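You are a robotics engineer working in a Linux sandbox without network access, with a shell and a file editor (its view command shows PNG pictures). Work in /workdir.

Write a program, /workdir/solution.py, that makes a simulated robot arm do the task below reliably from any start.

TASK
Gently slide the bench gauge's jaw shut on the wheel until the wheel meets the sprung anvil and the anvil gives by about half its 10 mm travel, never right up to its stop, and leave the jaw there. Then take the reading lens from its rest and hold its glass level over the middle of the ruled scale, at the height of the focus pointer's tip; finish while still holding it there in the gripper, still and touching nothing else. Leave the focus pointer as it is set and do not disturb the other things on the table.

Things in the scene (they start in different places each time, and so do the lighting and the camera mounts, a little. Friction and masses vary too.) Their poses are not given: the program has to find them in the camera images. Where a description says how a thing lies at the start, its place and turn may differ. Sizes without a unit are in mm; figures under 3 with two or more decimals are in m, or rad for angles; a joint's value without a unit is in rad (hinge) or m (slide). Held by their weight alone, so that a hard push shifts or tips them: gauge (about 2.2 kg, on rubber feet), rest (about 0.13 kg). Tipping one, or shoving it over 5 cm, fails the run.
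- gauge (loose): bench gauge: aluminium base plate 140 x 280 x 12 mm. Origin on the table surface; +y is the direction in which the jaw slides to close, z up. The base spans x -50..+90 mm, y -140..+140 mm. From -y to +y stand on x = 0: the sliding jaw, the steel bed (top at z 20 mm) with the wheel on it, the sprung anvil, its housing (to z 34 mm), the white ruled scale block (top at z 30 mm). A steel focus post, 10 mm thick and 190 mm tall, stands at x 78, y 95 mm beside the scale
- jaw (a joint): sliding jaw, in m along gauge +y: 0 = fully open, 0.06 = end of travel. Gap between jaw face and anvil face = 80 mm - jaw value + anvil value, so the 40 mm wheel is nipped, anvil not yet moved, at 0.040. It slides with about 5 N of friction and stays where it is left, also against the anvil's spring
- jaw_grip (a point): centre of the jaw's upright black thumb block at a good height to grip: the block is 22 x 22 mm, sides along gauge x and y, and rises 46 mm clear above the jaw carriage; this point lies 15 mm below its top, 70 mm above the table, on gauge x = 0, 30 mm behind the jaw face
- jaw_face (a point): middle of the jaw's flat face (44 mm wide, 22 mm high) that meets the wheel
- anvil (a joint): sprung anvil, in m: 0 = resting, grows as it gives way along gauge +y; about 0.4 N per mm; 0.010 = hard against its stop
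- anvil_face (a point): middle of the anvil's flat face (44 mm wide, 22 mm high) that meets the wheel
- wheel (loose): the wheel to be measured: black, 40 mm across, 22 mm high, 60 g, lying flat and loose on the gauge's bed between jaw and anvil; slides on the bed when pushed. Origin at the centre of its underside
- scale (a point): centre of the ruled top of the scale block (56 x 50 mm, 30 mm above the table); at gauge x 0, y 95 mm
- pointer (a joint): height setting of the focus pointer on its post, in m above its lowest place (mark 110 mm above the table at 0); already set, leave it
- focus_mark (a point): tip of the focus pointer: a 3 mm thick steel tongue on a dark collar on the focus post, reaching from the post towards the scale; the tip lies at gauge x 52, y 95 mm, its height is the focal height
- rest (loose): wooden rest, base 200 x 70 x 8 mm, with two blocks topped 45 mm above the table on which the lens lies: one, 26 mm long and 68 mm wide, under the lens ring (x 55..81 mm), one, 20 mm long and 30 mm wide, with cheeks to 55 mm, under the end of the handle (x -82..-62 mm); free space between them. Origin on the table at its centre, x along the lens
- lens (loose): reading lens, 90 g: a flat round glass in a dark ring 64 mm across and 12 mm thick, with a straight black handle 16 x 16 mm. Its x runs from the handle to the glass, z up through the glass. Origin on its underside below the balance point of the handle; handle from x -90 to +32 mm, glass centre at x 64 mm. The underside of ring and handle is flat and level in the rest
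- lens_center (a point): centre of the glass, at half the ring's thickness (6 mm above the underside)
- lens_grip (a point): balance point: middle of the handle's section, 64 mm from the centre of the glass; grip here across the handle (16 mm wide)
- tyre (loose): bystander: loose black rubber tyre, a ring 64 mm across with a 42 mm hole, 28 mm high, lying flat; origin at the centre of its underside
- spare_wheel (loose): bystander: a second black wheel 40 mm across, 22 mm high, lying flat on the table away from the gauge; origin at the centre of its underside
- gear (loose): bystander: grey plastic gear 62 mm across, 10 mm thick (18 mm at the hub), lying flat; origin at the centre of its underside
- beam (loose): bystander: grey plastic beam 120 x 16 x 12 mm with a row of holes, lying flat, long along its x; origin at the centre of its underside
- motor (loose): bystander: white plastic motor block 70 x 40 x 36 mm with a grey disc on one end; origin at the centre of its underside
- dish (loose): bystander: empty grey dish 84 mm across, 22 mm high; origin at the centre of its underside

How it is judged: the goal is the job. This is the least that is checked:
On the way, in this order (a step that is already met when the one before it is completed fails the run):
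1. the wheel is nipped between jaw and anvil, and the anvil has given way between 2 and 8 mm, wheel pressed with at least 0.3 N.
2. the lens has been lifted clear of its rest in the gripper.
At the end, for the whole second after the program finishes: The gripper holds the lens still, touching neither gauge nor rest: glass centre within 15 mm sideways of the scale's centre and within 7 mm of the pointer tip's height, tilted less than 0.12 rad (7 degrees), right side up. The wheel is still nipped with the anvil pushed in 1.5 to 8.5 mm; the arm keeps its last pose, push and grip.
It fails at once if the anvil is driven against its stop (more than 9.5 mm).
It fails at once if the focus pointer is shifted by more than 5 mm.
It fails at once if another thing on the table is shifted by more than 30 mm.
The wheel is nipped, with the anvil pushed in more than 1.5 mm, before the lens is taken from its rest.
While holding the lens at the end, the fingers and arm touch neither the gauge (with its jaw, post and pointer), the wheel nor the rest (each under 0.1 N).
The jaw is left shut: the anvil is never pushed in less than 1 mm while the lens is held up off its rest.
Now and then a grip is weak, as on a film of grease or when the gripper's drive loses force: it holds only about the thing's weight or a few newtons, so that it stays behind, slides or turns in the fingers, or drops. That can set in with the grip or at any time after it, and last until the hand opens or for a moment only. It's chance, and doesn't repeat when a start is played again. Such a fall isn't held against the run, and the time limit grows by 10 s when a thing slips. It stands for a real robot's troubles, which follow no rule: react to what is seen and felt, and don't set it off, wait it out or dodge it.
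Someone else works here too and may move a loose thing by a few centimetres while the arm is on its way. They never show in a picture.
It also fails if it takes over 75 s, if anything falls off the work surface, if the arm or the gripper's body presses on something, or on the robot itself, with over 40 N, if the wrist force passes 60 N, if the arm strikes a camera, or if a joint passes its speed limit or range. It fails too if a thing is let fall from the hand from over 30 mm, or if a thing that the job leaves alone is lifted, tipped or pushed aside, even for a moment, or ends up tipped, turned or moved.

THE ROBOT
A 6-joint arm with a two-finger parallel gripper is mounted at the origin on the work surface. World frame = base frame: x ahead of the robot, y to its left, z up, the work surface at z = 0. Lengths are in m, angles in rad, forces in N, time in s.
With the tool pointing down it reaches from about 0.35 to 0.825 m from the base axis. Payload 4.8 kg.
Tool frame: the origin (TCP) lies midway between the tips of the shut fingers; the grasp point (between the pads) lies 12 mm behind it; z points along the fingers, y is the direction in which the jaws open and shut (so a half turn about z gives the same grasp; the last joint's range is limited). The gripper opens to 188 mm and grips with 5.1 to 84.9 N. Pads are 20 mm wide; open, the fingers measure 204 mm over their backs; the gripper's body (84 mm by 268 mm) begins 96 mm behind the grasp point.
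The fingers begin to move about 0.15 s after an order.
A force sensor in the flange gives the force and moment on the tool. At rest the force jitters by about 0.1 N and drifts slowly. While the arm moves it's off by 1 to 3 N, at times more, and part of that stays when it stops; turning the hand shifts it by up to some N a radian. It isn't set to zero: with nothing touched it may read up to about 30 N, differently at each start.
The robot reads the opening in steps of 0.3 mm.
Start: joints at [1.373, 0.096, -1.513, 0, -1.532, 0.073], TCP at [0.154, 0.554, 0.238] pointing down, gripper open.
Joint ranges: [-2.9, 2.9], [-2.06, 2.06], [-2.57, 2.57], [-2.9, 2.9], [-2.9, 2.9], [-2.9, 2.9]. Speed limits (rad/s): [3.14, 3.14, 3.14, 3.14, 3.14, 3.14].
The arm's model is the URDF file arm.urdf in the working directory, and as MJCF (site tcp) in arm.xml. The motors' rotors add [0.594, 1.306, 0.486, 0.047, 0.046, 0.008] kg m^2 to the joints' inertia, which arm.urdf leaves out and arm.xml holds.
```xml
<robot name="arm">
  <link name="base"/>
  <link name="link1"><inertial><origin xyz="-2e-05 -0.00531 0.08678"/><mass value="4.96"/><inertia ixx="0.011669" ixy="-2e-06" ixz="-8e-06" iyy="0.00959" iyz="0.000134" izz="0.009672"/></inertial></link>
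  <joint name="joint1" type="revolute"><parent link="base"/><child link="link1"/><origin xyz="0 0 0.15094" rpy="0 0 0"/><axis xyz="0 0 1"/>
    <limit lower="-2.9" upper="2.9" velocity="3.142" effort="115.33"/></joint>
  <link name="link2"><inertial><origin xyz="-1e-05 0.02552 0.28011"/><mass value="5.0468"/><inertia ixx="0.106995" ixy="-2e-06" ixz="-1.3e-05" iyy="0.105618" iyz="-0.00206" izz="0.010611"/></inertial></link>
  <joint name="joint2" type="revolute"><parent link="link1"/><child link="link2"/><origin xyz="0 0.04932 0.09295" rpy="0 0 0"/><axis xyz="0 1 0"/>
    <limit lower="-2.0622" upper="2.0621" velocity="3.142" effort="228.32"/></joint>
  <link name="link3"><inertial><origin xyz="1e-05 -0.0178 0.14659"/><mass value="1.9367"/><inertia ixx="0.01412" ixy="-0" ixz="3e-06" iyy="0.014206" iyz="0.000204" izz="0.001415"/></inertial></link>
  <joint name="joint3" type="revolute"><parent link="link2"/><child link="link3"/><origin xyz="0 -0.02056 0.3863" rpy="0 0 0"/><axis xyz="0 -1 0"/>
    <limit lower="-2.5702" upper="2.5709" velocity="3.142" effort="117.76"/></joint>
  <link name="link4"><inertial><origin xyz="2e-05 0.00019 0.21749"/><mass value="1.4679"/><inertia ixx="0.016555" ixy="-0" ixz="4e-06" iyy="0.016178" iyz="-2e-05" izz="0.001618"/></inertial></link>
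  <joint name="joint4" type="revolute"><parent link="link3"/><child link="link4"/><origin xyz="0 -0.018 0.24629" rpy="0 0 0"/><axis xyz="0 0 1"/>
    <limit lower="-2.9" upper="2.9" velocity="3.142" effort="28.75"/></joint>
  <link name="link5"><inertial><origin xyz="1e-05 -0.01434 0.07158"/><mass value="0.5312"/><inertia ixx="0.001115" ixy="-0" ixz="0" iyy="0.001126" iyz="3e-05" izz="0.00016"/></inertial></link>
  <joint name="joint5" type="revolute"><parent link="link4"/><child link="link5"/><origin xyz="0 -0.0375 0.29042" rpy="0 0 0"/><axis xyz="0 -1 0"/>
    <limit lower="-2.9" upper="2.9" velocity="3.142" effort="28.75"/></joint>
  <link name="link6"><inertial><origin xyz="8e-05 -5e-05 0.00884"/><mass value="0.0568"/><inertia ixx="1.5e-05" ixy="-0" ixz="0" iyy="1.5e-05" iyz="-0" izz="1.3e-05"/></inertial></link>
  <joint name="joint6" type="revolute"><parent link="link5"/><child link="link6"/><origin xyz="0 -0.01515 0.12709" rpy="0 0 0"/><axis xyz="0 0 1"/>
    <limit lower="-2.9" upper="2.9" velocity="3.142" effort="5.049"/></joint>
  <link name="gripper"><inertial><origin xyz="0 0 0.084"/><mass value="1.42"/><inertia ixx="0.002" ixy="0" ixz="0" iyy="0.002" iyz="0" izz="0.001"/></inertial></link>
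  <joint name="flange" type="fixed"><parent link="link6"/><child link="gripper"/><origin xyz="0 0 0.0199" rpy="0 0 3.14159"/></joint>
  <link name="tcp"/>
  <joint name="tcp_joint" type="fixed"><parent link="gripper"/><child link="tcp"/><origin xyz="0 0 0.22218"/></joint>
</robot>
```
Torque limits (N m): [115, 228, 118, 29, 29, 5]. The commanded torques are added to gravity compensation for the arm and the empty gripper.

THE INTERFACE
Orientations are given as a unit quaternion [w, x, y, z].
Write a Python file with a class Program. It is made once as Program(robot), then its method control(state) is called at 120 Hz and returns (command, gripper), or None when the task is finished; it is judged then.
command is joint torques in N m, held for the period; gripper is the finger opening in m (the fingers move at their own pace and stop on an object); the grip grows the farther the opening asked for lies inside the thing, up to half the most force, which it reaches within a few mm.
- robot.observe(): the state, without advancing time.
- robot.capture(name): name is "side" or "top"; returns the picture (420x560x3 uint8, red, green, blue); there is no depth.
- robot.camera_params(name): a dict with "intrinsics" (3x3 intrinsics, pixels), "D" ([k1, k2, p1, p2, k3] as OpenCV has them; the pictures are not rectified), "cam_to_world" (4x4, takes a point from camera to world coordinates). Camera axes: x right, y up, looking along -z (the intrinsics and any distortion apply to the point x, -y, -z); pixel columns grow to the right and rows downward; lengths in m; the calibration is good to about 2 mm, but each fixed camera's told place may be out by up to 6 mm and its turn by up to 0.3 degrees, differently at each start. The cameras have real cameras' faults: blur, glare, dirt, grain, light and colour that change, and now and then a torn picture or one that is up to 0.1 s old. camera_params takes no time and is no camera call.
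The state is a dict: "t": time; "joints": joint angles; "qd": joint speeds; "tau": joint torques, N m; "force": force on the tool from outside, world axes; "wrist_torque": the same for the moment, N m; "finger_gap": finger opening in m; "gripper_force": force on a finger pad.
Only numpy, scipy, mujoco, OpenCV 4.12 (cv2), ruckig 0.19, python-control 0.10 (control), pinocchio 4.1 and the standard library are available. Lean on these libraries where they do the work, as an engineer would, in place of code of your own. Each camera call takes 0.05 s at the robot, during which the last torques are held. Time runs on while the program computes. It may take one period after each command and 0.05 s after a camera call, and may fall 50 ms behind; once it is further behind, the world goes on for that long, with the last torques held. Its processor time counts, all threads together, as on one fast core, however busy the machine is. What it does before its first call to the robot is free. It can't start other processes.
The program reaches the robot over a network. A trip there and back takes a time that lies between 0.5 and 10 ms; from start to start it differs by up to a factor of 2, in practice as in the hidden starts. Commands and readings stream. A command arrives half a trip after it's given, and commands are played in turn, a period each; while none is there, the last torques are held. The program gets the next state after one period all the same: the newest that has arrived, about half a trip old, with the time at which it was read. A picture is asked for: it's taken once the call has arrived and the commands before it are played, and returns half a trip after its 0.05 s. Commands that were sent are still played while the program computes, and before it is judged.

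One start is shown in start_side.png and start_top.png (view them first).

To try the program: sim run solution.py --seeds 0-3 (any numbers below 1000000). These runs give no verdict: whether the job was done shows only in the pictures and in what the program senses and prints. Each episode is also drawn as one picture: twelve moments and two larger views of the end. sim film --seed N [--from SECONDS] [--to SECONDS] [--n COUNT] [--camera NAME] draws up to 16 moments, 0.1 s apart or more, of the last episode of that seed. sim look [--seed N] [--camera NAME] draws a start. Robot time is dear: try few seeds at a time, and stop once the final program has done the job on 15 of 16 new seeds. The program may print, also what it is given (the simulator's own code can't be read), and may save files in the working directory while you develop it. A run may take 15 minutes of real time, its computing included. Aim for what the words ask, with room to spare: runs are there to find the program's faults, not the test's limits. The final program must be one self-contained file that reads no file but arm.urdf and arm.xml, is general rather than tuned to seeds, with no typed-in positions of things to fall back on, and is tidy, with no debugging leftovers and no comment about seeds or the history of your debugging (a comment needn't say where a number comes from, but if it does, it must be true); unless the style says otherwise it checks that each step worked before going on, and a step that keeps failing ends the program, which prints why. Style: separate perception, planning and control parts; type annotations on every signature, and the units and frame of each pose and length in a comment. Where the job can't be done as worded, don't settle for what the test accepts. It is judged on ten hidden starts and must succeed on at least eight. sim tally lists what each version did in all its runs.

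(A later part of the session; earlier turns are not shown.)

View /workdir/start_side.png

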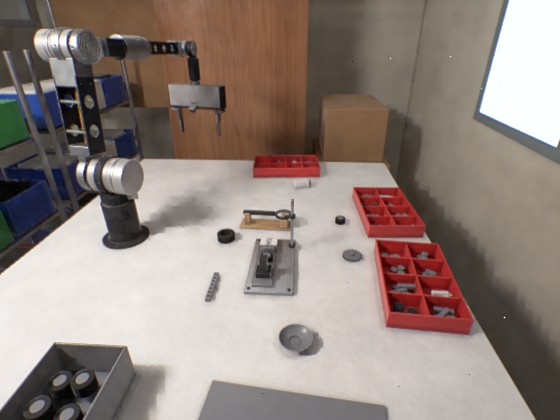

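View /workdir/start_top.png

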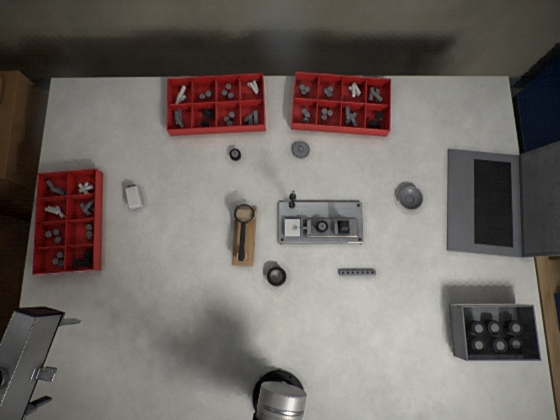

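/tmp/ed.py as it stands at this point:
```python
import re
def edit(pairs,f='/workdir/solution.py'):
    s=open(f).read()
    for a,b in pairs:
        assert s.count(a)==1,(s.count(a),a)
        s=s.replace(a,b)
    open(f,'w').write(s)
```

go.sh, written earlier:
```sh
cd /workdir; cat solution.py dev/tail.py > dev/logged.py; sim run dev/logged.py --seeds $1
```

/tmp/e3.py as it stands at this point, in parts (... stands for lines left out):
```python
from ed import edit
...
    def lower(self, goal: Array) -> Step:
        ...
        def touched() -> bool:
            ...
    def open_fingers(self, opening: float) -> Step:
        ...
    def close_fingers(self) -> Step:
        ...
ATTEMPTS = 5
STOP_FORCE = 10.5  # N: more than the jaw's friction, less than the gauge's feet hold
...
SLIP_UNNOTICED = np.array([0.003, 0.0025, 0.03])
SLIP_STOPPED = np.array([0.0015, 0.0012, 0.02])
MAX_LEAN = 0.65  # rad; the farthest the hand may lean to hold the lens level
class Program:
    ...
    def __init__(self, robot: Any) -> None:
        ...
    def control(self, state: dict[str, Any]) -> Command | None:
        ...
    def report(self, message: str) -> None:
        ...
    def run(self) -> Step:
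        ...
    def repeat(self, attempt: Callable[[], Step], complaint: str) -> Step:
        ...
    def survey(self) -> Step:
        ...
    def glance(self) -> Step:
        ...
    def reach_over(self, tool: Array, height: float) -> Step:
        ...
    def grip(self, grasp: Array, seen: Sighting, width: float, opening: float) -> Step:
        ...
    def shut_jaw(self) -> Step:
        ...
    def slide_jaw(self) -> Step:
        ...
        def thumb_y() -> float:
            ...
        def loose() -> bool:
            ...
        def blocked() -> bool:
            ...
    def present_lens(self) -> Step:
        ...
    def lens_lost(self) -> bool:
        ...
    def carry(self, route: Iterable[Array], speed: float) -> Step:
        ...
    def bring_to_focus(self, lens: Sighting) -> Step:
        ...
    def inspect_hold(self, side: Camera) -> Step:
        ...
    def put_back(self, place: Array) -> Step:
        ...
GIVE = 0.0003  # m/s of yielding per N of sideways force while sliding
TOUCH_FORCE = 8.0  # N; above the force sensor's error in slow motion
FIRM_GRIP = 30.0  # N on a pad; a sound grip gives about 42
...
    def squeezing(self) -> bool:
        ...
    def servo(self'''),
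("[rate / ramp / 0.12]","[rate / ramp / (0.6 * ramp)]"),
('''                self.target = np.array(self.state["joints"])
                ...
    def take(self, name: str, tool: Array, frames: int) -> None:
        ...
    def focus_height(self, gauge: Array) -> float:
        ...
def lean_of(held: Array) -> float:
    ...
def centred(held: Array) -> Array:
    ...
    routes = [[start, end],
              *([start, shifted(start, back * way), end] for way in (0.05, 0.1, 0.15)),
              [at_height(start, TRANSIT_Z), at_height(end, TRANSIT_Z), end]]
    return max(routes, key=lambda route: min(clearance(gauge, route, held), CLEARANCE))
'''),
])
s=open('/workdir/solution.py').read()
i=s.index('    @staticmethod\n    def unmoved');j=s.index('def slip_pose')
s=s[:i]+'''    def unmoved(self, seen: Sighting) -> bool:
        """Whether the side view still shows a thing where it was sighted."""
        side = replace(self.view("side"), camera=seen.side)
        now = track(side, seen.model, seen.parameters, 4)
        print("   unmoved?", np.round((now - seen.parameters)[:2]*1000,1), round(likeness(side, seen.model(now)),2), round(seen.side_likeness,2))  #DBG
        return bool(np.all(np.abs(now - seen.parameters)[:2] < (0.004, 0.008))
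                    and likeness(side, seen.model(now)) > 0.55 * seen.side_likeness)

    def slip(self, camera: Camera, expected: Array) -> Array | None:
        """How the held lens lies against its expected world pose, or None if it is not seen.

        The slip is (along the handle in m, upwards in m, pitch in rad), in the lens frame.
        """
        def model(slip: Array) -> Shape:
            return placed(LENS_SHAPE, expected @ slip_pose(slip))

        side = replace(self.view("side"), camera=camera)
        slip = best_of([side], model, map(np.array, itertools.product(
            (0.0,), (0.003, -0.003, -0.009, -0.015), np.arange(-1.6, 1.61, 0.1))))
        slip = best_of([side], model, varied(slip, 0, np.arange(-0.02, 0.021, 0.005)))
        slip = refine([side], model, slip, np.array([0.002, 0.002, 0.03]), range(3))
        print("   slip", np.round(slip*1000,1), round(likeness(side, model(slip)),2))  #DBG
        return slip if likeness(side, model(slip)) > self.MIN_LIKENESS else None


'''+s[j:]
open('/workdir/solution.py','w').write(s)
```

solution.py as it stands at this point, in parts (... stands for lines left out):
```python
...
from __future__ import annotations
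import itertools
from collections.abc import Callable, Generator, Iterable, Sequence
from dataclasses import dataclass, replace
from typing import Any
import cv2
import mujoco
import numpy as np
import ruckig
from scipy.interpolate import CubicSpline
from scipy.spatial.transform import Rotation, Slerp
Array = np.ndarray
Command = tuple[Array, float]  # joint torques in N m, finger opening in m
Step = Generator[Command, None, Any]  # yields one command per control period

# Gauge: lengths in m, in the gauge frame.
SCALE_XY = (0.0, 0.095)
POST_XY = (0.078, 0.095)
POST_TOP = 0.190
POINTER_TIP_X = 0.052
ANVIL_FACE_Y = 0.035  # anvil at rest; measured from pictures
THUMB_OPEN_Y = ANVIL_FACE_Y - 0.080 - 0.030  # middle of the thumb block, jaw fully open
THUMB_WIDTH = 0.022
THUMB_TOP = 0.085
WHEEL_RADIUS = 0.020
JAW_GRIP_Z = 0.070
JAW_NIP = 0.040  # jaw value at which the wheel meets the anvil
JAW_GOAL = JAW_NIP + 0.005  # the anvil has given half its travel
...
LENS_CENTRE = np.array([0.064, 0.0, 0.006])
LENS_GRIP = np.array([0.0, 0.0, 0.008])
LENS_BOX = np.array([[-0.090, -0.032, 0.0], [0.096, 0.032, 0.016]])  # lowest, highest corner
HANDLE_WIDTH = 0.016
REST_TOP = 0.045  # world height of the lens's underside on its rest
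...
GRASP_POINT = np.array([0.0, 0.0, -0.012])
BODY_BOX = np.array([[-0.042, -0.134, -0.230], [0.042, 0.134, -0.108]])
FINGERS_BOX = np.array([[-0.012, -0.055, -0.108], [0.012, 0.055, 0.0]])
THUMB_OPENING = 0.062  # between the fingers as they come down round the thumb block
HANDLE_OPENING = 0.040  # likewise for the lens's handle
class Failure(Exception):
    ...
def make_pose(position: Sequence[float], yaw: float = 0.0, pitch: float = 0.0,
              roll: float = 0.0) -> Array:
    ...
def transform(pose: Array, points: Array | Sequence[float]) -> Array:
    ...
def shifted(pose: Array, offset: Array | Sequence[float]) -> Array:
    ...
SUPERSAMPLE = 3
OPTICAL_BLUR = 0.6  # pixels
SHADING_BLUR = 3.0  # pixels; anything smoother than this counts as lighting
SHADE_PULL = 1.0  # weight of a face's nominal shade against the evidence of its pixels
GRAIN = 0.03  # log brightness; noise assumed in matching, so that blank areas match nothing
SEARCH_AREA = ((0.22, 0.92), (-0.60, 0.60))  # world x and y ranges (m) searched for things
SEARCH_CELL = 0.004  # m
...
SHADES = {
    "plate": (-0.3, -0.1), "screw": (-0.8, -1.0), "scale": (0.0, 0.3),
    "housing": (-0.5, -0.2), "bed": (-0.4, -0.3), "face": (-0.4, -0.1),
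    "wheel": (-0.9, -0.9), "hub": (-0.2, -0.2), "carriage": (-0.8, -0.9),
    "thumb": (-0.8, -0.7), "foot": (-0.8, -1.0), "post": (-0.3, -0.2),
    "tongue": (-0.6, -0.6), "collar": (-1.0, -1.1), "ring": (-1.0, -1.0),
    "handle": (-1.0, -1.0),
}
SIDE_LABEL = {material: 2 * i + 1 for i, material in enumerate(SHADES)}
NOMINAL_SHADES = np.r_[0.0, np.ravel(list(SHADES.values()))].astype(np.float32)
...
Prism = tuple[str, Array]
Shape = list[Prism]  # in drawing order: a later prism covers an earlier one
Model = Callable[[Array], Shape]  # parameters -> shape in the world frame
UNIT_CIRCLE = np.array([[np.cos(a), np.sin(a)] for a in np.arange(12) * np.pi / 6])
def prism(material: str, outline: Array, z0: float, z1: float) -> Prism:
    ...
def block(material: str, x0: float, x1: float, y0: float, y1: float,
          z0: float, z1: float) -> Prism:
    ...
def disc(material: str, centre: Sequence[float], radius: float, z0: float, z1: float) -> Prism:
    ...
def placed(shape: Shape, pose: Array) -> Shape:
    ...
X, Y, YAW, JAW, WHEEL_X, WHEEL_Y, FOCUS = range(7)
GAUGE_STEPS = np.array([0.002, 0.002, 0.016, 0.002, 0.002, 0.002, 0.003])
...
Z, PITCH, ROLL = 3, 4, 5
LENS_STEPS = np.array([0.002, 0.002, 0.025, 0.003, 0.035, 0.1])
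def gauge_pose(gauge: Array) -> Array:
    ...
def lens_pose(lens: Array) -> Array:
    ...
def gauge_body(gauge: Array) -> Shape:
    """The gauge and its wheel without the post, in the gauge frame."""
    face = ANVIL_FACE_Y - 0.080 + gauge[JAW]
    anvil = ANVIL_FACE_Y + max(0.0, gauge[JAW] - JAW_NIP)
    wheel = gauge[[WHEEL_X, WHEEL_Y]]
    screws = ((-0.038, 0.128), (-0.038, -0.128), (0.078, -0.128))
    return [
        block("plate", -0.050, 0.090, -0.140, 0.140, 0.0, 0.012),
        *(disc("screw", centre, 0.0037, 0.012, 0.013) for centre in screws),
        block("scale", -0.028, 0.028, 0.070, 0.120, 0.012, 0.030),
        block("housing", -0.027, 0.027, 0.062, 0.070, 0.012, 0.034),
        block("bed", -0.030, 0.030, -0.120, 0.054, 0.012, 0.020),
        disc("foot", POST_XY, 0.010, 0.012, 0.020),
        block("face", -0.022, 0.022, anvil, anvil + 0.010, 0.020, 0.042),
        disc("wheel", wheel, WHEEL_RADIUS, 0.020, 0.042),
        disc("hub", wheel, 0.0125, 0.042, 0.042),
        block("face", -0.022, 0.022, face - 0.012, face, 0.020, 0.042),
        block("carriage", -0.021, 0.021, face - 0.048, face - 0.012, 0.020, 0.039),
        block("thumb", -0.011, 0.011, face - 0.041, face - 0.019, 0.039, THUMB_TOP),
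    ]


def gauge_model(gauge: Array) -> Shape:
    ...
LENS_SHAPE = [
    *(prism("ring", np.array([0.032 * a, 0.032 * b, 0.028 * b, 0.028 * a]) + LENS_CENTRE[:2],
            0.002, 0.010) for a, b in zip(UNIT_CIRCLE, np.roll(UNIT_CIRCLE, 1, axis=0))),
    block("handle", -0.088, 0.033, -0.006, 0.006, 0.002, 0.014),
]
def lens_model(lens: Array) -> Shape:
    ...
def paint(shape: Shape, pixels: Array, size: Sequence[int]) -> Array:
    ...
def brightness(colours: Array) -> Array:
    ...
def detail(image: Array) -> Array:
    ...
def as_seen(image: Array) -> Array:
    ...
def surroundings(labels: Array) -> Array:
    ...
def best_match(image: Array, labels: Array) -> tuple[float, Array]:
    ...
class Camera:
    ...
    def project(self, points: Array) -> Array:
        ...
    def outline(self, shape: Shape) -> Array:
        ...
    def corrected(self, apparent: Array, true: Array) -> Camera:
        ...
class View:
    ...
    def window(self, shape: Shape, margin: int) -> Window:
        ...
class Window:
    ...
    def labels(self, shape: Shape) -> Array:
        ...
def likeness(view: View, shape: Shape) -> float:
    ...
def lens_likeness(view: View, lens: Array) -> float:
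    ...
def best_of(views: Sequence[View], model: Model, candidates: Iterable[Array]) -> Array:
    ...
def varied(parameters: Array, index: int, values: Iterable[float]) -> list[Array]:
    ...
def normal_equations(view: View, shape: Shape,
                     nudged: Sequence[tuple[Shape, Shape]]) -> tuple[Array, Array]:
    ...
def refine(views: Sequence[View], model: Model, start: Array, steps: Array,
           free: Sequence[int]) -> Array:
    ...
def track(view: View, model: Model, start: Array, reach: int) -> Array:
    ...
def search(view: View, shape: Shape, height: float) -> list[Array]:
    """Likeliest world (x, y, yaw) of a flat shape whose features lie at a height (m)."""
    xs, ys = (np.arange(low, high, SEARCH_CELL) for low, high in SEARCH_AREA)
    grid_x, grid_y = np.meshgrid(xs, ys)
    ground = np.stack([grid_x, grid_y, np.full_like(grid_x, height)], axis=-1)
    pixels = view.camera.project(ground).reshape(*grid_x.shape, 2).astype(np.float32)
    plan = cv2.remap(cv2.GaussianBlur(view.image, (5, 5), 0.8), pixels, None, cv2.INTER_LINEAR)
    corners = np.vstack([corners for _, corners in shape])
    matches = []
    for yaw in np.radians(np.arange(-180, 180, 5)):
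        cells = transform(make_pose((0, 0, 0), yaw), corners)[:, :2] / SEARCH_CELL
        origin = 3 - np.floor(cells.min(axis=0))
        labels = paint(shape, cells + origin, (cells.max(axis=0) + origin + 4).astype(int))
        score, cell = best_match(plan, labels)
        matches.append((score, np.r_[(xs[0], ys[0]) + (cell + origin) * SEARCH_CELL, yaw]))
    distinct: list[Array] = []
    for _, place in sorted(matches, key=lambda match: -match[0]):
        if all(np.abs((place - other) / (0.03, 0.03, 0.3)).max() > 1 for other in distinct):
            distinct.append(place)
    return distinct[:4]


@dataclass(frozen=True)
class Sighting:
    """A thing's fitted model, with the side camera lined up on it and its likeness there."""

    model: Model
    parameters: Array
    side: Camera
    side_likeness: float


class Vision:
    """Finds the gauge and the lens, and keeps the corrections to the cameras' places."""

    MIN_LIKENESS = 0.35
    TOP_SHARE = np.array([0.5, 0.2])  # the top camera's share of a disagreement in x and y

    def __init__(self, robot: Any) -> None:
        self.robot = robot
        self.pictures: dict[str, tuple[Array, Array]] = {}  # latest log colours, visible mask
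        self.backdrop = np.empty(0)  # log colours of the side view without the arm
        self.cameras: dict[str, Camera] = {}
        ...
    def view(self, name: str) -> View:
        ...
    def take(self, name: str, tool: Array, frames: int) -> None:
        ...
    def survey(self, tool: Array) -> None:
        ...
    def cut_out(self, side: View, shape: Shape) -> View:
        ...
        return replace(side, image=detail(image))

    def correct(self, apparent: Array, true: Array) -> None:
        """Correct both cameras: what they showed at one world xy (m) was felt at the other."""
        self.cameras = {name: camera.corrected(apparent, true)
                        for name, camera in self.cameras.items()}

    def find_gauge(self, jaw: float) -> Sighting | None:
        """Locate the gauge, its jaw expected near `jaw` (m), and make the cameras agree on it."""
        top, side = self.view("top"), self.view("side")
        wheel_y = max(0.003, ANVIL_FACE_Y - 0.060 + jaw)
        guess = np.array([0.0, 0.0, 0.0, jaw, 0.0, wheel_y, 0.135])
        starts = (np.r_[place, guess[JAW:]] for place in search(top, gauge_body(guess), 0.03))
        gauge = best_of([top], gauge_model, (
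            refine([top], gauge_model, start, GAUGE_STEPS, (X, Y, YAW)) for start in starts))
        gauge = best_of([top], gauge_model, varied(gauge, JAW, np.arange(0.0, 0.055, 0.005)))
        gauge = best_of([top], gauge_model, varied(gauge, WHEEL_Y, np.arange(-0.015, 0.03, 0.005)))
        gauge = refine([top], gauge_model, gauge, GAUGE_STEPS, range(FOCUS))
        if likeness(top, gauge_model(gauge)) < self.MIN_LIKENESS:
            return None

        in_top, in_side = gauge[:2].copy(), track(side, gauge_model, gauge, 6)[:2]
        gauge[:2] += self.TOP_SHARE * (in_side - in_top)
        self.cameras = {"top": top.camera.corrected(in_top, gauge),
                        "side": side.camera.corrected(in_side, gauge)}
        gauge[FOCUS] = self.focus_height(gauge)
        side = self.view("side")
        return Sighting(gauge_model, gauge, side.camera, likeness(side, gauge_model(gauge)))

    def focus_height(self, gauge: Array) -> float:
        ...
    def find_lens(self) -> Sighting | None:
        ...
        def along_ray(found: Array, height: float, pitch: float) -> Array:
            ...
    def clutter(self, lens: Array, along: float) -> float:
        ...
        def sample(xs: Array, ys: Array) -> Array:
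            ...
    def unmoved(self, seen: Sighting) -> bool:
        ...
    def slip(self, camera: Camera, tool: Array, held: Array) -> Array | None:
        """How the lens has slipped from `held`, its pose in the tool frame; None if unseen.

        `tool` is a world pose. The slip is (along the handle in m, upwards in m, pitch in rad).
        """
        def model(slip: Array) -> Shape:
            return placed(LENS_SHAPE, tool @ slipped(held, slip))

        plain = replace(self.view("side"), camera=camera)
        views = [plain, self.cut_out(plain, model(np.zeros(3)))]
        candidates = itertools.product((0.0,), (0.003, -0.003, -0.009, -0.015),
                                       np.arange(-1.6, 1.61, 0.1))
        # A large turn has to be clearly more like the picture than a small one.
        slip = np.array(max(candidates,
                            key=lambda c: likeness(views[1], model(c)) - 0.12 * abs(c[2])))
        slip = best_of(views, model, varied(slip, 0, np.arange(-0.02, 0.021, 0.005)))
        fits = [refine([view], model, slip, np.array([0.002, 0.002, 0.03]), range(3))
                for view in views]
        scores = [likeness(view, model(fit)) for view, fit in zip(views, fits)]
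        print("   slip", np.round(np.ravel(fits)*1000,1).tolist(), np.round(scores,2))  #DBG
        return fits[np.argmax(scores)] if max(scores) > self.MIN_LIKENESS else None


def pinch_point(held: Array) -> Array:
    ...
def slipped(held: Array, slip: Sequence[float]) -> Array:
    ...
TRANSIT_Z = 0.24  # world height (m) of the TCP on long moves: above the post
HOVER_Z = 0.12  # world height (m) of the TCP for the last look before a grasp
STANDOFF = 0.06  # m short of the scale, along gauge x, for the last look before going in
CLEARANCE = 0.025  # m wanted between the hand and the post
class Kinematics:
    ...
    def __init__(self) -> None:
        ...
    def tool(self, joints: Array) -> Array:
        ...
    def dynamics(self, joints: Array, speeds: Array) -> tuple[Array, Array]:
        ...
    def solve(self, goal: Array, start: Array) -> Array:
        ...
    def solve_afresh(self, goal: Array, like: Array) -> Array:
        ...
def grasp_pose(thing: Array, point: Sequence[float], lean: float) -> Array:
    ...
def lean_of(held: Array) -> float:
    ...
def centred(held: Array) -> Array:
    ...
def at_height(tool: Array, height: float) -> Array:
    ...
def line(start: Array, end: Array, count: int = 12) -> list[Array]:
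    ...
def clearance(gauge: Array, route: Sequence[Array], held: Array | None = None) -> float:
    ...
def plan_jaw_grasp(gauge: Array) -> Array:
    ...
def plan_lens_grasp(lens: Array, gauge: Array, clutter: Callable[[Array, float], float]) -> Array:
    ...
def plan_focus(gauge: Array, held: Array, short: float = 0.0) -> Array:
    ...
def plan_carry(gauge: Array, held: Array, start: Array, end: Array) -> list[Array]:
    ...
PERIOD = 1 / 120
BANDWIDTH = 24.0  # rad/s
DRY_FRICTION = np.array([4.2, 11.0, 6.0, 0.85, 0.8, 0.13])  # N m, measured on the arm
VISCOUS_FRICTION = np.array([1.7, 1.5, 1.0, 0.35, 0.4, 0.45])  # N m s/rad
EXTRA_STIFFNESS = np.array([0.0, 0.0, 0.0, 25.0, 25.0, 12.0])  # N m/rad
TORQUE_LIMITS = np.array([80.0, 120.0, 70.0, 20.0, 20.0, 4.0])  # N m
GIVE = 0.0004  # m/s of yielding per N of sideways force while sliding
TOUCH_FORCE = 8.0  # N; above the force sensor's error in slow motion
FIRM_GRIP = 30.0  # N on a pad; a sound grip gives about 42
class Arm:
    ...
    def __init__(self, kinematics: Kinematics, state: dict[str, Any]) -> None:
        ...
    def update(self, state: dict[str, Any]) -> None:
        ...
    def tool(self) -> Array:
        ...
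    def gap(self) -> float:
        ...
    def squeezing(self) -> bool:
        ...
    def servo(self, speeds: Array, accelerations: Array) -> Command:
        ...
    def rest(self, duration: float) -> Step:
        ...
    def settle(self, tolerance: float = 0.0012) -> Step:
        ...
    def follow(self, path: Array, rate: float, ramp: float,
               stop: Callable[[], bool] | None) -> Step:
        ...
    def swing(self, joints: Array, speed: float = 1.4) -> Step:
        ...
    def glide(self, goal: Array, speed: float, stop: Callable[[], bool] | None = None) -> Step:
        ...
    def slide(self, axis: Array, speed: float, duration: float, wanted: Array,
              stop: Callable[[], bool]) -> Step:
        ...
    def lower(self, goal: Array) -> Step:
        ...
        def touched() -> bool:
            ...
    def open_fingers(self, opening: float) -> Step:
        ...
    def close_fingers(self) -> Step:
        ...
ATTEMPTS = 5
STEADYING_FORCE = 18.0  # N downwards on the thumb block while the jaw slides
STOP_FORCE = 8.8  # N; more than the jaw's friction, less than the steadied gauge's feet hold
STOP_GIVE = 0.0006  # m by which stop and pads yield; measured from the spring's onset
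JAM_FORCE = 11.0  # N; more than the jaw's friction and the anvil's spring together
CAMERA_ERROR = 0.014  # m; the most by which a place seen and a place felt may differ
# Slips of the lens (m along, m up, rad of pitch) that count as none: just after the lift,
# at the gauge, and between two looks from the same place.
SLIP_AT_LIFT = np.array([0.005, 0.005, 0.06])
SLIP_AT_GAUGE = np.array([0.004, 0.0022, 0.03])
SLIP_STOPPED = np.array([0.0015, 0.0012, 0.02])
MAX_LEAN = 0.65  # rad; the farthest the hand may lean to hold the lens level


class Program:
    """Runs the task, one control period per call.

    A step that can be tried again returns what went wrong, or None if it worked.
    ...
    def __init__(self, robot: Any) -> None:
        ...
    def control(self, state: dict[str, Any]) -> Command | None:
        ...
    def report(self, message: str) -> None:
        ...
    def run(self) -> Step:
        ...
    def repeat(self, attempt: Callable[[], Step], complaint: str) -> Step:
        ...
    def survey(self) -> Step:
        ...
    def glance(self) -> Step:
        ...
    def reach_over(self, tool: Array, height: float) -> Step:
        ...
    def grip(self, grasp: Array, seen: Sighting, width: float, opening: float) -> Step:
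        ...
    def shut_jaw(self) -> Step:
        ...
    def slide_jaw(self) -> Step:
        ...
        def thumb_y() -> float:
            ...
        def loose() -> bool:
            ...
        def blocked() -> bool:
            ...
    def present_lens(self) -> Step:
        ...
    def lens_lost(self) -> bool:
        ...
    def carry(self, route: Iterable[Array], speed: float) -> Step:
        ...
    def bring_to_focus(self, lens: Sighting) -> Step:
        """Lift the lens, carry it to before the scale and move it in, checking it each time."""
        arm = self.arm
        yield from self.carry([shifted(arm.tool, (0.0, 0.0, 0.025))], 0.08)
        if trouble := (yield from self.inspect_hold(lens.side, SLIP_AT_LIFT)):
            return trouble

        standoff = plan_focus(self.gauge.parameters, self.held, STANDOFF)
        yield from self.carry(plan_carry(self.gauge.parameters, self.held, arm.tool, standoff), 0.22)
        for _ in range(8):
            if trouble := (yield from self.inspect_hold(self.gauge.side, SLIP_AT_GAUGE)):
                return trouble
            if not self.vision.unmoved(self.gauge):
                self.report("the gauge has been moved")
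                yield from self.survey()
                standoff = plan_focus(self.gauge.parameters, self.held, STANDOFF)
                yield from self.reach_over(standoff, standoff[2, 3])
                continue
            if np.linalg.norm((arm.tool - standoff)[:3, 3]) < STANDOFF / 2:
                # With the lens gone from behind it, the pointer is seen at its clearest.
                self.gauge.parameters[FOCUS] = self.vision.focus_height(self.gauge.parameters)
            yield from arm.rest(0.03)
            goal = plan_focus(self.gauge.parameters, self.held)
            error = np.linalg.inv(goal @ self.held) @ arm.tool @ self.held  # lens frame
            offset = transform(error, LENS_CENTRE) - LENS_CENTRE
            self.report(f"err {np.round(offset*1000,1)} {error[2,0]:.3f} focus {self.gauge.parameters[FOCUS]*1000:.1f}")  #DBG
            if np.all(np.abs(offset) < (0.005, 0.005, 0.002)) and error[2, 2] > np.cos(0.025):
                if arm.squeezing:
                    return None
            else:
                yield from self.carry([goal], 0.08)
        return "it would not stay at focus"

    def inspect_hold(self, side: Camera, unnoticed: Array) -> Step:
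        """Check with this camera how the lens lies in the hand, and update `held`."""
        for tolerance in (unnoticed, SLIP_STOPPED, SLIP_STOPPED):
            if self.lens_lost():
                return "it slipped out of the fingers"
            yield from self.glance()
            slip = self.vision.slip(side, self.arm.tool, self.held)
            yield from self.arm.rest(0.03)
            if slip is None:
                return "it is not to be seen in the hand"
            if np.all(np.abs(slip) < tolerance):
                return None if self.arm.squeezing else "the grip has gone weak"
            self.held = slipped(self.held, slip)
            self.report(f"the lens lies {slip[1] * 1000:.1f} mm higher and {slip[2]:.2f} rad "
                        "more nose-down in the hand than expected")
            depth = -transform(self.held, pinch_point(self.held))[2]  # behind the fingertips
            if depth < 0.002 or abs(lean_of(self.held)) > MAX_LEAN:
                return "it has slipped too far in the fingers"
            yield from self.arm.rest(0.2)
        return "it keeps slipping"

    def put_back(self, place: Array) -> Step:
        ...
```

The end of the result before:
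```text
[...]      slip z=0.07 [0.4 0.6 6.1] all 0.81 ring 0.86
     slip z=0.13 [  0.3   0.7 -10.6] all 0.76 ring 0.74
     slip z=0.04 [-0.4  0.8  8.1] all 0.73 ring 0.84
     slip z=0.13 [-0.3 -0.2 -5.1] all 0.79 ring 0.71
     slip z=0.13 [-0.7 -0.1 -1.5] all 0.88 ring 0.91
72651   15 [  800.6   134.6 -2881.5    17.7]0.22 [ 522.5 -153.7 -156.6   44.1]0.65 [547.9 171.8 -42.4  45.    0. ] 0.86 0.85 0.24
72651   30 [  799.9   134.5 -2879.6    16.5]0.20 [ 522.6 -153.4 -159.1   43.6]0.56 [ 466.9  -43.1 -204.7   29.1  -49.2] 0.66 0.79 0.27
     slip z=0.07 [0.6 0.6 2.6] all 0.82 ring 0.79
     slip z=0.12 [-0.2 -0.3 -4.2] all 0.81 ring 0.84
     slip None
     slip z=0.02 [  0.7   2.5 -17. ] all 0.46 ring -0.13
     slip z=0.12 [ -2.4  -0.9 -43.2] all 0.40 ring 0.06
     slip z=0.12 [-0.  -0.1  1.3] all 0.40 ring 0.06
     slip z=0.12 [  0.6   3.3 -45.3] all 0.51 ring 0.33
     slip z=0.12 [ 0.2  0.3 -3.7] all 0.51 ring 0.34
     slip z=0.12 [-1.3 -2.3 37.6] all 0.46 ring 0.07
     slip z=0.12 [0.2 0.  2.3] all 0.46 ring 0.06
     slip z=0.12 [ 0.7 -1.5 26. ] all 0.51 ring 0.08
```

```bash
cd /workdir; cat > /tmp/e8.py <<'E'
from ed import edit
s=open('/workdir/solution.py').read()
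i=s.index('    def find_gauge(');j=s.index('        gauge[:2] += self.TOP_SHARE')
s=s[:i]+'''    @staticmethod
    def gauge_from_above(top: View, jaw: float) -> Array:
        """The gauge that best fits the top view, if its jaw is near `jaw` (m)."""
        wheel_y = max(0.003, JAW_OPEN_Y + jaw + WHEEL_RADIUS)
        guess = np.array([0.0, 0.0, 0.0, jaw, 0.0, wheel_y, 0.135])
        starts = (np.r_[place, guess[JAW:]] for place in search(top, gauge_body(guess), 0.03))
        gauge = best_of([top], gauge_model, (
            refine([top], gauge_model, start, GAUGE_STEPS, (X, Y, YAW)) for start in starts))
        gauge = best_of([top], gauge_model, varied(gauge, JAW, np.arange(0.0, 0.055, 0.005)))
        gauge = best_of([top], gauge_model, varied(gauge, WHEEL_Y, np.arange(-0.015, 0.03, 0.005)))
        return refine([top], gauge_model, gauge, GAUGE_STEPS, range(FOCUS))

    def find_gauge(self, likely_jaw: float) -> Sighting | None:
        """Locate the gauge and make the cameras agree on it; `likely_jaw` (m) is tried first."""
        top, side = self.view("top"), self.view("side")
        fits = []
        for jaw in (likely_jaw, 0.002, 0.016, JAW_GOAL, 0.030):
            fits.append(self.gauge_from_above(top, jaw))
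            if likeness(top, gauge_model(fits[-1])) > self.SURE_LIKENESS:
                break
        gauge = best_of([top], gauge_model, fits)
        in_top, in_side = gauge.copy(), track(side, gauge_model, gauge, 6)
        if min(likeness(top, gauge_model(in_top)),
               likeness(side, gauge_model(in_side))) < self.MIN_LIKENESS:
            return None

'''+s[j:]
open('/workdir/solution.py','w').write(s)
edit([
("self.TOP_SHARE * (in_side - in_top)","self.TOP_SHARE * (in_side - in_top)[:2]"),
("    MIN_LIKENESS = 0.35\n","    MIN_LIKENESS = 0.35\n    SURE_LIKENESS = 0.55\n"),
("THUMB_OPEN_Y = ANVIL_FACE_Y - 0.080 - 0.030  # middle of the thumb block, jaw fully open","JAW_OPEN_Y = ANVIL_FACE_Y - 0.080  # the jaw's face, fully open\nTHUMB_OPEN_Y = JAW_OPEN_Y - 0.030  # middle of the thumb block, likewise"),
("face = ANVIL_FACE_Y - 0.080 + gauge[JAW]","face = JAW_OPEN_Y + gauge[JAW]"),
("        return fits[np.argmax(scores)] if max(scores) > self.MIN_LIKENESS else None",
"""        slip = fits[np.argmax(scores)]
        *ring, _ = model(slip)
        ring_score = max(likeness(view, ring) for view in views)
        return slip if min(max(scores), ring_score + 0.1) > self.MIN_LIKENESS else None"""),
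('''        if trouble := (yield from self.inspect_hold(lens.side, SLIP_AT_LIFT)):
            return trouble
''','''        trouble = yield from self.inspect_hold(lens.side, SLIP_AT_LIFT)
        if trouble not in (None, UNSEEN):  # here the gripper's body may be hiding the ring
            return trouble
'''),
('''            if slip is None:
                return "it is not to be seen in the hand"
''','''            if slip is None:
                return UNSEEN
'''),
("MAX_LEAN =",'UNSEEN = "it is not to be seen in the hand"\nMAX_LEAN ='),
])
E
PYTHONPATH=/tmp python /tmp/e8.py; python dev/rob.py | grep -v 'slip z' | cut -c1-150; F='gripped 21|stop True|pushed|drawn'; bash dev/go.sh 100-107 | grep -Ev "$F"
```

```text
77836    0 [ 528.8 -251.9  163.9    5.9]0.70 [ 528.8 -251.9  163.5    5.8]0.70 [ 649.    83.4 -203.8   45.     0. ] 0.80 1.24 0.28
77836   15 [ 528.9 -252.2  163.4   43.9]0.68 [ 528.9 -252.2  163.4   43.9]0.68 [ 648.9   83.2 -204.6   45.     0. ] 0.80 1.43 0.21
26999   15 [ 504.3  118.6 -207.5   43.9]0.73 [ 504.3  118.6 -207.5   43.9]0.73 [ 589.8 -222.1  123.3   45.     0. ] 0.78 1.90 0.33
82371   14 [548.4 216.3 174.1  45.4]0.74 [548.4 216.3 174.1  45.4]0.74 [ 493.8 -178.  -154.4   45.     0. ] 0.80 1.68 0.34
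46024    0 [ 564.8  251.1 -254.     9.4]0.77 [ 564.8  251.1 -253.7    9.3]0.77 [ 515.9 -229.8 -493.6   45.     0. ] 0.75 1.20 0.40
46024   14 [ 564.9  250.8 -253.6   44.3]0.77 [ 564.9  250.8 -253.6   44.3]0.77 [ 515.7 -230.2 -490.1   45.     0. ] 0.75 1.98 0.42
78774    0 [ 489.2 -163.  -139.8   16.2]0.70 [ 489.2 -163.  -139.7   16.2]0.70 [ 511.   230.9 -429.1   45.     0. ] 0.80 1.18 0.34
78774   16 [ 489.2 -163.2 -139.3   43.2]0.71 [ 489.2 -163.2 -139.3   43.2]0.71 [ 511.   230.9 -428.9   45.     0. ] 0.80 1.78 0.33
02456    0 [ 437.7   82.7 -274.5   10.9]0.63 [ 437.6   82.8 -274.8   10.8]0.63 [ 568.  -219.4 -533.    45.     0. ] 0.84 1.36 0.32
02456   14 [ 438.2   81.4 -264.6   45.8]0.67 [ 438.2   81.4 -264.6   45.8]0.67 [ 568.  -219.5 -532.2   45.     0. ] 0.86 1.45 0.30
71755   16 [ 457.3 -109.6 -192.7   44.3]0.73 [ 457.3 -109.6 -192.7   44.3]0.73 [ 540.1  264.7 -191.1   45.     0. ] 0.83 1.51 0.35
27394    0 [ 512.2 -292.5  219.     6. ]0.76 [ 512.2 -292.5  219.1    6.6]0.76 [543.7 183.4 261.5  45.    0. ] 0.82 1.30 0.37
27394   16 [ 512.4 -292.9  218.1   44.4]0.71 [ 512.4 -292.9  218.1   44.4]0.71 [543.7 183.4 261.   45.    0. ] 0.83 1.97 0.35
49101   14 [557.8  67.1 -67.3  45.2]0.73 [557.8  67.1 -67.3  45.2]0.73 [ 548.2 -201.2 -254.6   45.     0. ] 0.78 1.47 0.28
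49101   26 [557.8  67.1 -67.5  45.2]0.73 [557.8  67.1 -67.5  45.2]0.73 [ 548.  -200.5 -246.7   45.     0. ] 0.81 1.48 0.30
90652    0 [ 522.4 -153.6 -157.8    6.1]0.64 [ 522.4 -153.6 -157.7    6.1]0.64 [548.  171.8 -42.2  45.    0. ] 0.86 1.01 0.28
90652   15 [ 522.5 -153.7 -156.6   44. ]0.65 [ 522.5 -153.7 -156.6   44. ]0.65 [547.9 171.8 -42.5  45.    0. ] 0.86 1.69 0.28
24858    0 [ 504.1  118.9 -211.2   16.1]0.72 [ 504.1  118.8 -210.9   16.1]0.72 [ 589.8 -222.1  122.9   45.     0. ] 0.78 1.13 0.35
24858   15 [ 504.1  118.6 -208.9   44.6]0.74 [ 504.1  118.6 -208.9   44.6]0.74 [ 589.8 -222.   122.5   45.     0. ] 0.78 1.82 0.33
24858   31 [ 503.5  123.6 -209.9   44.6]0.71 [ 503.5  123.6 -209.9   44.6]0.71 [ 387.   244.  -198.1   15.4    9. ] 0.86 1.90 0.39
14562    0 [548.4 216.6 173.6   8.8]0.73 [548.4 216.5 174.1   8.8]0.73 [ 493.8 -178.1 -154.9   45.     0. ] 0.80 1.19 0.43
14562   14 [548.4 216.4 175.4  46. ]0.74 [548.4 216.4 175.4  46. ]0.74 [ 493.7 -178.  -154.5   45.     0. ] 0.80 1.95 0.41
14562   28 [548.5 216.5 175.7  45.9]0.69 [548.5 216.5 175.7  45.9]0.69 [417.9 227.5  86.6   5.3 -79.2] 0.86 1.77 0.35
55922    0 [ 528.8 -251.9  163.9    5.9]0.70 [ 528.8 -251.9  163.5    5.8]0.70 [ 649.    83.4 -203.8   45.     0. ] 0.80 1.07 0.22
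55922   15 [ 528.9 -252.1  162.3   44.1]0.69 [ 528.9 -252.1  162.3   44.1]0.69 [ 648.9   83.2 -204.4   45.     0. ] 0.81 1.41 0.24
55922   31 [ 528.9 -252.2  163.4   44.1]0.66 [ 528.9 -252.2  163.4   44.1]0.66 [ 378.2 -170.3   29.1   12.6   -3.1] 0.82 1.43 0.32
72651   15 [ 522.5 -153.7 -156.6   44.1]0.65 [ 522.5 -153.7 -156.6   44.1]0.65 [547.9 171.8 -42.4  45.    0. ] 0.86 2.01 0.42
72651   30 [ 522.6 -153.4 -159.1   43.6]0.56 [ 522.6 -153.4 -159.1   43.6]0.56 [ 466.9  -43.1 -204.7   29.1  -49.2] 0.66 1.71 0.26
     slip None
     slip None
     slip None
     slip None
     slip None
     slip None
     slip None
seed 100: ran (28.86 s, 1.33 s of it while the program computed)
  peaks (forces smoothed over 0.04 s; joint_speed as a share of its limit): {'wrist_N': 19.69, 'joint_speed': 0.45}
  printed:
      1.0 s  gauge [610.6, 106.5, -270.3, 3.0, -3.0, 6.8, 159.1] 0.68
       unmoved? [-0.2 -0.2] 0.69 0.68
     15.2 s  gauge [613.3, 115.5, -269.4, 45.2, -2.6, 20.0, 160.1] 0.68
     15.2 s  jaw shut; by the pictures the anvil has given 5.2 mm
     15.4 s  lens [613.1, -170.2, 162.7, 45.0, 0.0, 0.0] 0.89
       unmoved? [-0.1  0. ] 0.89 0.89
     21.3 s  gripped 15.9 42.4 [ 0.  -0.1  0.6]
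       slip [-0.0, 0.7, 3.9, 0.0, 0.3, 4.9] [0.71 0.67]
       slip [1.1, 0.4, -18.1, -0.2, 2.8, 2.0] [0.58 0.46]
       unmoved? [0.2 0.1] 0.67 0.68
     26.1 s  err [-59.   -0.4  -0. ] 0.002 focus 160.1
       slip [1.4, 0.4, -23.7, 1.0, 2.6, 10.7] [0.67 0.48]
       unmoved? [0.2 0. ] 0.68 0.68
     27.5 s  err [ 0.  -0.4  0.1] 0.000 focus 160.1
     27.5 s  holding the lens at focus, 160 mm up
    /workdir/logs/1799217356693933044.pkl
seed 101: ran (28.47 s, 1.3 s of it while the program computed)
  peaks (forces smoothed over 0.04 s; joint_speed as a share of its limit): {'wrist_N': 21.42, 'joint_speed': 0.45}
  printed:
      1.1 s  gauge [574.1, -150.4, 55.4, 1.7, 1.1, 5.1, 149.4] 0.69
       unmoved? [-0.  -0.4] 0.64 0.69
     15.7 s  gauge [573.9, -149.3, 56.6, 43.9, 1.8, 20.7, 150.3] 0.70
     15.7 s  jaw shut; by the pictures the anvil has given 3.9 mm
     15.9 s  lens [585.9, 253.9, -394.3, 45.0, 0.0, 0.0] 0.90
       unmoved? [0. 0.] 0.9 0.9
     21.3 s  gripped 15.9 42.4 [-0.   0.2  0.6]
       slip [0.1, -0.0, -0.6, 0.5, -0.6, -0.0] [0.76 0.67]
       slip [-0.2, -0.4, -7.4, -0.3, -0.4, -6.9] [0.85 0.85]
       unmoved? [-0.2 -0.2] 0.71 0.7
     25.7 s  err [-60.    0.5  -0.3] -0.001 focus 150.8
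       slip [-0.5, -0.2, -5.5, -0.2, -0.1, -7.6] [0.83 0.84]
       unmoved? [-0.2 -0.2] 0.72 0.7
     27.1 s  err [ 0.1 -0.3  0.1] 0.001 focus 150.8
     27.1 s  holding the lens at focus, 151 mm up
    /workdir/logs/1799217356572226327.pkl
seed 102: ran (28.21 s, 1.09 s of it while the program computed)
  peaks (forces smoothed over 0.04 s; joint_speed as a share of its limit): {'wrist_N': 20.26, 'joint_speed': 0.45}
  printed:
      1.1 s  gauge [592.1, 147.8, -116.0, 4.0, -1.9, 9.9, 117.7] 0.67
       unmoved? [ 0.2 -1.2] 0.68 0.67
     15.0 s  gauge [592.1, 146.3, -115.4, 45.6, -1.8, 21.0, 118.6] 0.66
     15.0 s  jaw shut; by the pictures the anvil has given 5.6 mm
     15.2 s  lens [558.1, -130.5, -176.8, 45.0, 0.0, 0.0] 0.89
       unmoved? [-0.1  0.1] 0.89 0.89
     21.0 s  gripped 15.9 42.4 [0.2 0.3 0.5]
       slip [0.3, 1.2, 6.8, 0.4, 0.4, 3.6] [0.71 0.67]
       slip [0.8, 1.4, 9.3, 0.1, 1.7, 4.6] [0.79 0.82]
       unmoved? [ 0.1 -0. ] 0.67 0.66
     25.3 s  err [-59.6  -0.3  -0.2] 0.001 focus 118.8
       slip [-0.6, 0.6, 3.4, -0.2, 1.1, 5.1] [0.81 0.83]
       unmoved? [0.1 0. ] 0.67 0.66
     26.8 s  err [-0.9  0.9  0. ] -0.000 focus 118.8
     26.8 s  holding the lens at focus, 119 mm up
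    /workdir/logs/1799217356114853494.pkl
seed 103: ran (28.87 s, 1.17 s of it while the program computed)
  peaks (forces smoothed over 0.04 s; joint_speed as a share of its limit): {'wrist_N': 25.23, 'joint_speed': 0.46}
  printed:
      1.0 s  gauge [471.9, -131.4, 218.8, 7.1, 2.7, 5.2, 137.0] 0.63
       unmoved? [ 0.3 -1.2] 0.58 0.63
      7.0 s  gripped 22.2 42.4 [  3.1 -15.2   2.5]
     16.1 s  gauge [474.3, -142.5, 218.7, 43.9, 2.0, 20.7, 136.0] 0.64
     16.1 s  jaw shut; by the pictures the anvil has given 3.9 mm
     16.3 s  lens [473.6, 296.8, 104.0, 45.0, 0.0, 0.0] 0.87
       unmoved? [ 0.2 -0.1] 0.88 0.87
     21.5 s  gripped 15.9 42.4 [0.1 0.5 0.5]
       slip [0.2, -1.3, 3.7, 0.2, -1.9, 2.4] [0.83 0.81]
       slip [0.4, 1.4, -4.2, 0.4, 1.5, -3.5] [0.89 0.88]
       unmoved? [ 0.1 -0.4] 0.65 0.64
     26.1 s  err [-59.6   0.4   0.1] -0.000 focus 136.1
       slip [0.1, 1.5, -4.7, 0.2, 1.6, -5.7] [0.87 0.88]
       unmoved? [ 0.1 -0.6] 0.64 0.64
     27.5 s  err [ 0.3 -0.2  0.1] 0.002 focus 136.1
     27.5 s  holding the lens at focus, 136 mm up
    /workdir/logs/1799217357076437933.pkl
seed 104: ran (31.54 s, 1.46 s of it while the program computed)
  peaks (forces smoothed over 0.04 s; joint_speed as a share of its limit): {'wrist_N': 21.83, 'joint_speed': 0.47}
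  printed:
      0.9 s  gauge [478.6, 112.7, -220.5, 15.3, 0.8, 9.8, 116.0] 0.68
       unmoved? [ 0.  -0.1] 0.69 0.68
     16.0 s  gauge [478.6, 113.1, -219.7, 46.4, 0.7, 21.1, 116.7] 0.67
     16.0 s  jaw shut; by the pictures the anvil has given 6.4 mm
     16.2 s  lens [534.3, -216.1, -105.7, 45.0, 0.0, 0.0] 0.79
       unmoved? [0.2 0.1] 0.77 0.79
     22.1 s  gripped 15.9 7.6 [0.3 0.3 0.5]
     22.5 s  the grip is weak
     23.2 s  gripped 15.9 42.5 [0.3 0.2 0.5]
       slip [1.0, 4.1, 6.1, 1.1, 2.9, -4.7] [0.65 0.61]
       slip [0.0, 2.9, 13.1, 0.1, 2.8, 12.3] [0.63 0.62]
     28.0 s  the lens lies 2.9 mm higher and 0.01 rad more nose-down in the hand than expected
       slip [-0.1, 0.3, 0.9, -0.3, 0.3, 0.1] [0.57 0.57]
       unmoved? [-0.1  0. ] 0.66 0.67
     28.7 s  err [-60.2  -1.    1.3] -0.014 focus 117.3
       slip [-0.0, -0.4, 0.3, 0.1, -0.4, 0.2] [0.66 0.65]
       unmoved? [-0.  -0.2] 0.66 0.67
     30.2 s  err [-2.   0.8 -0.1] -0.002 focus 117.3
     30.2 s  holding the lens at focus, 117 mm up
    /workdir/logs/1799217397907862873.pkl
seed 105: ran (29.5 s, 1.52 s of it while the program computed)
  peaks (forces smoothed over 0.04 s; joint_speed as a share of its limit): {'wrist_N': 18.98, 'joint_speed': 0.45}
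  printed:
      0.9 s  gauge [471.1, 318.3, 7.6, 4.3, 2.5, 0.1, 137.9] 0.45
       unmoved? [ 0.4 -0.6] 0.52 0.45
     15.0 s  gauge [471.6, 312.3, 9.1, 45.3, 2.3, 20.2, 138.2] 0.54
     15.0 s  jaw shut; by the pictures the anvil has given 5.3 mm
     15.3 s  lens [549.1, -154.3, -81.7, 45.0, 0.0, 0.0] 0.91
       unmoved? [0.2 0.1] 0.91 0.91
     21.1 s  gripped 15.9 42.4 [0.2 0.2 0.6]
       slip [0.6, 1.8, 8.8, 0.6, 1.2, 5.1] [0.75 0.71]
       slip [3.2, 0.9, -0.4, 2.4, 1.1, 4.6] [0.75 0.79]
       unmoved? [0.  0.7] 0.59 0.54
     26.7 s  err [-58.9  -1.1  -0.4] -0.000 focus 138.5
       slip [2.9, 0.7, -7.2, 2.8, 1.3, -5.3] [0.65 0.7 ]
       unmoved? [-0.2  0.2] 0.6 0.54
     28.1 s  err [-0.7  0.5 -0. ] -0.000 focus 138.5
     28.1 s  holding the lens at focus, 139 mm up
    /workdir/logs/1799217396487260933.pkl
seed 106: ran (28.33 s, 1.32 s of it while the program computed)
  peaks (forces smoothed over 0.04 s; joint_speed as a share of its limit): {'wrist_N': 22.25, 'joint_speed': 0.45}
  printed:
      1.0 s  gauge [567.9, -201.0, -24.7, -1.2, -5.6, 12.8, 140.2] 0.69
       unmoved? [-0.2 -0.7] 0.58 0.69
     15.6 s  gauge [568.2, -196.8, -21.8, 44.9, -5.8, 21.1, 141.5] 0.68
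     15.6 s  jaw shut; by the pictures the anvil has given 4.9 mm
     15.8 s  lens [637.7, 104.9, -180.9, 45.0, 0.0, 0.0] 0.87
       unmoved? [-0.2 -0.2] 0.86 0.87
     21.3 s  gripped 15.9 42.4 [ 0.1 -0.   0.6]
       slip [0.3, -0.1, 1.4, 0.5, -0.8, 4.5] [0.84 0.8 ]
       slip [0.0, -0.3, -4.8, 0.1, -0.3, -4.5] [0.84 0.85]
       unmoved? [-0.3 -0.4] 0.77 0.68
     25.5 s  err [-59.4  -1.9   0.3] 0.002 focus 141.4
       slip [0.0, -0.9, -0.3, 0.2, -0.7, -4.0] [0.82 0.83]
       unmoved? [-0.3 -0.3] 0.75 0.68
     27.0 s  err [ 0.1 -0.3  0.1] 0.001 focus 141.4
     27.0 s  holding the lens at focus, 141 mm up
    /workdir/logs/1799217393317495819.pkl
seed 107: ran (29.74 s, 1.47 s of it while the program computed)
  peaks (forces smoothed over 0.04 s; joint_speed as a share of its limit): {'wrist_N': 20.44, 'joint_speed': 0.45}
  printed:
      1.1 s  gauge [571.8, 159.3, 143.1, 14.7, -4.1, -2.4, 120.8] 0.57
       unmoved? [-0.2 -0.1] 0.56 0.57
     15.9 s  gauge [570.7, 166.6, 144.1, 45.5, -3.7, 20.7, 121.2] 0.61
     15.9 s  jaw shut; by the pictures the anvil has given 5.5 mm
     16.1 s  lens [564.5, -200.3, 848.1, 45.0, 0.0, 0.0] 0.92
       unmoved? [-0.1  0.1] 0.9 0.92
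     22.0 s  gripped 15.9 42.4 [0.3 0.  0.6]
       slip [-1.2, 1.8, 11.3, -1.4, 1.1, 21.4] [0.52 0.52]
       slip [-2.3, -0.3, -2.7, -2.2, -0.7, -5.4] [0.81 0.86]
       unmoved? [ 0.2 -0.4] 0.6 0.61
     26.8 s  err [-59.3  -0.3  -0.6] 0.003 focus 121.8
       slip [-3.1, -0.1, -0.6, -3.1, -0.3, -4.0] [0.8  0.85]
       unmoved? [-0.1 -0.2] 0.62 0.61
     28.4 s  err [-1.1  2.1  0. ] -0.000 focus 121.8
     28.4 s  holding the lens at focus, 122 mm up
    /workdir/logs/1799217395609695558.pkl
8 run
```

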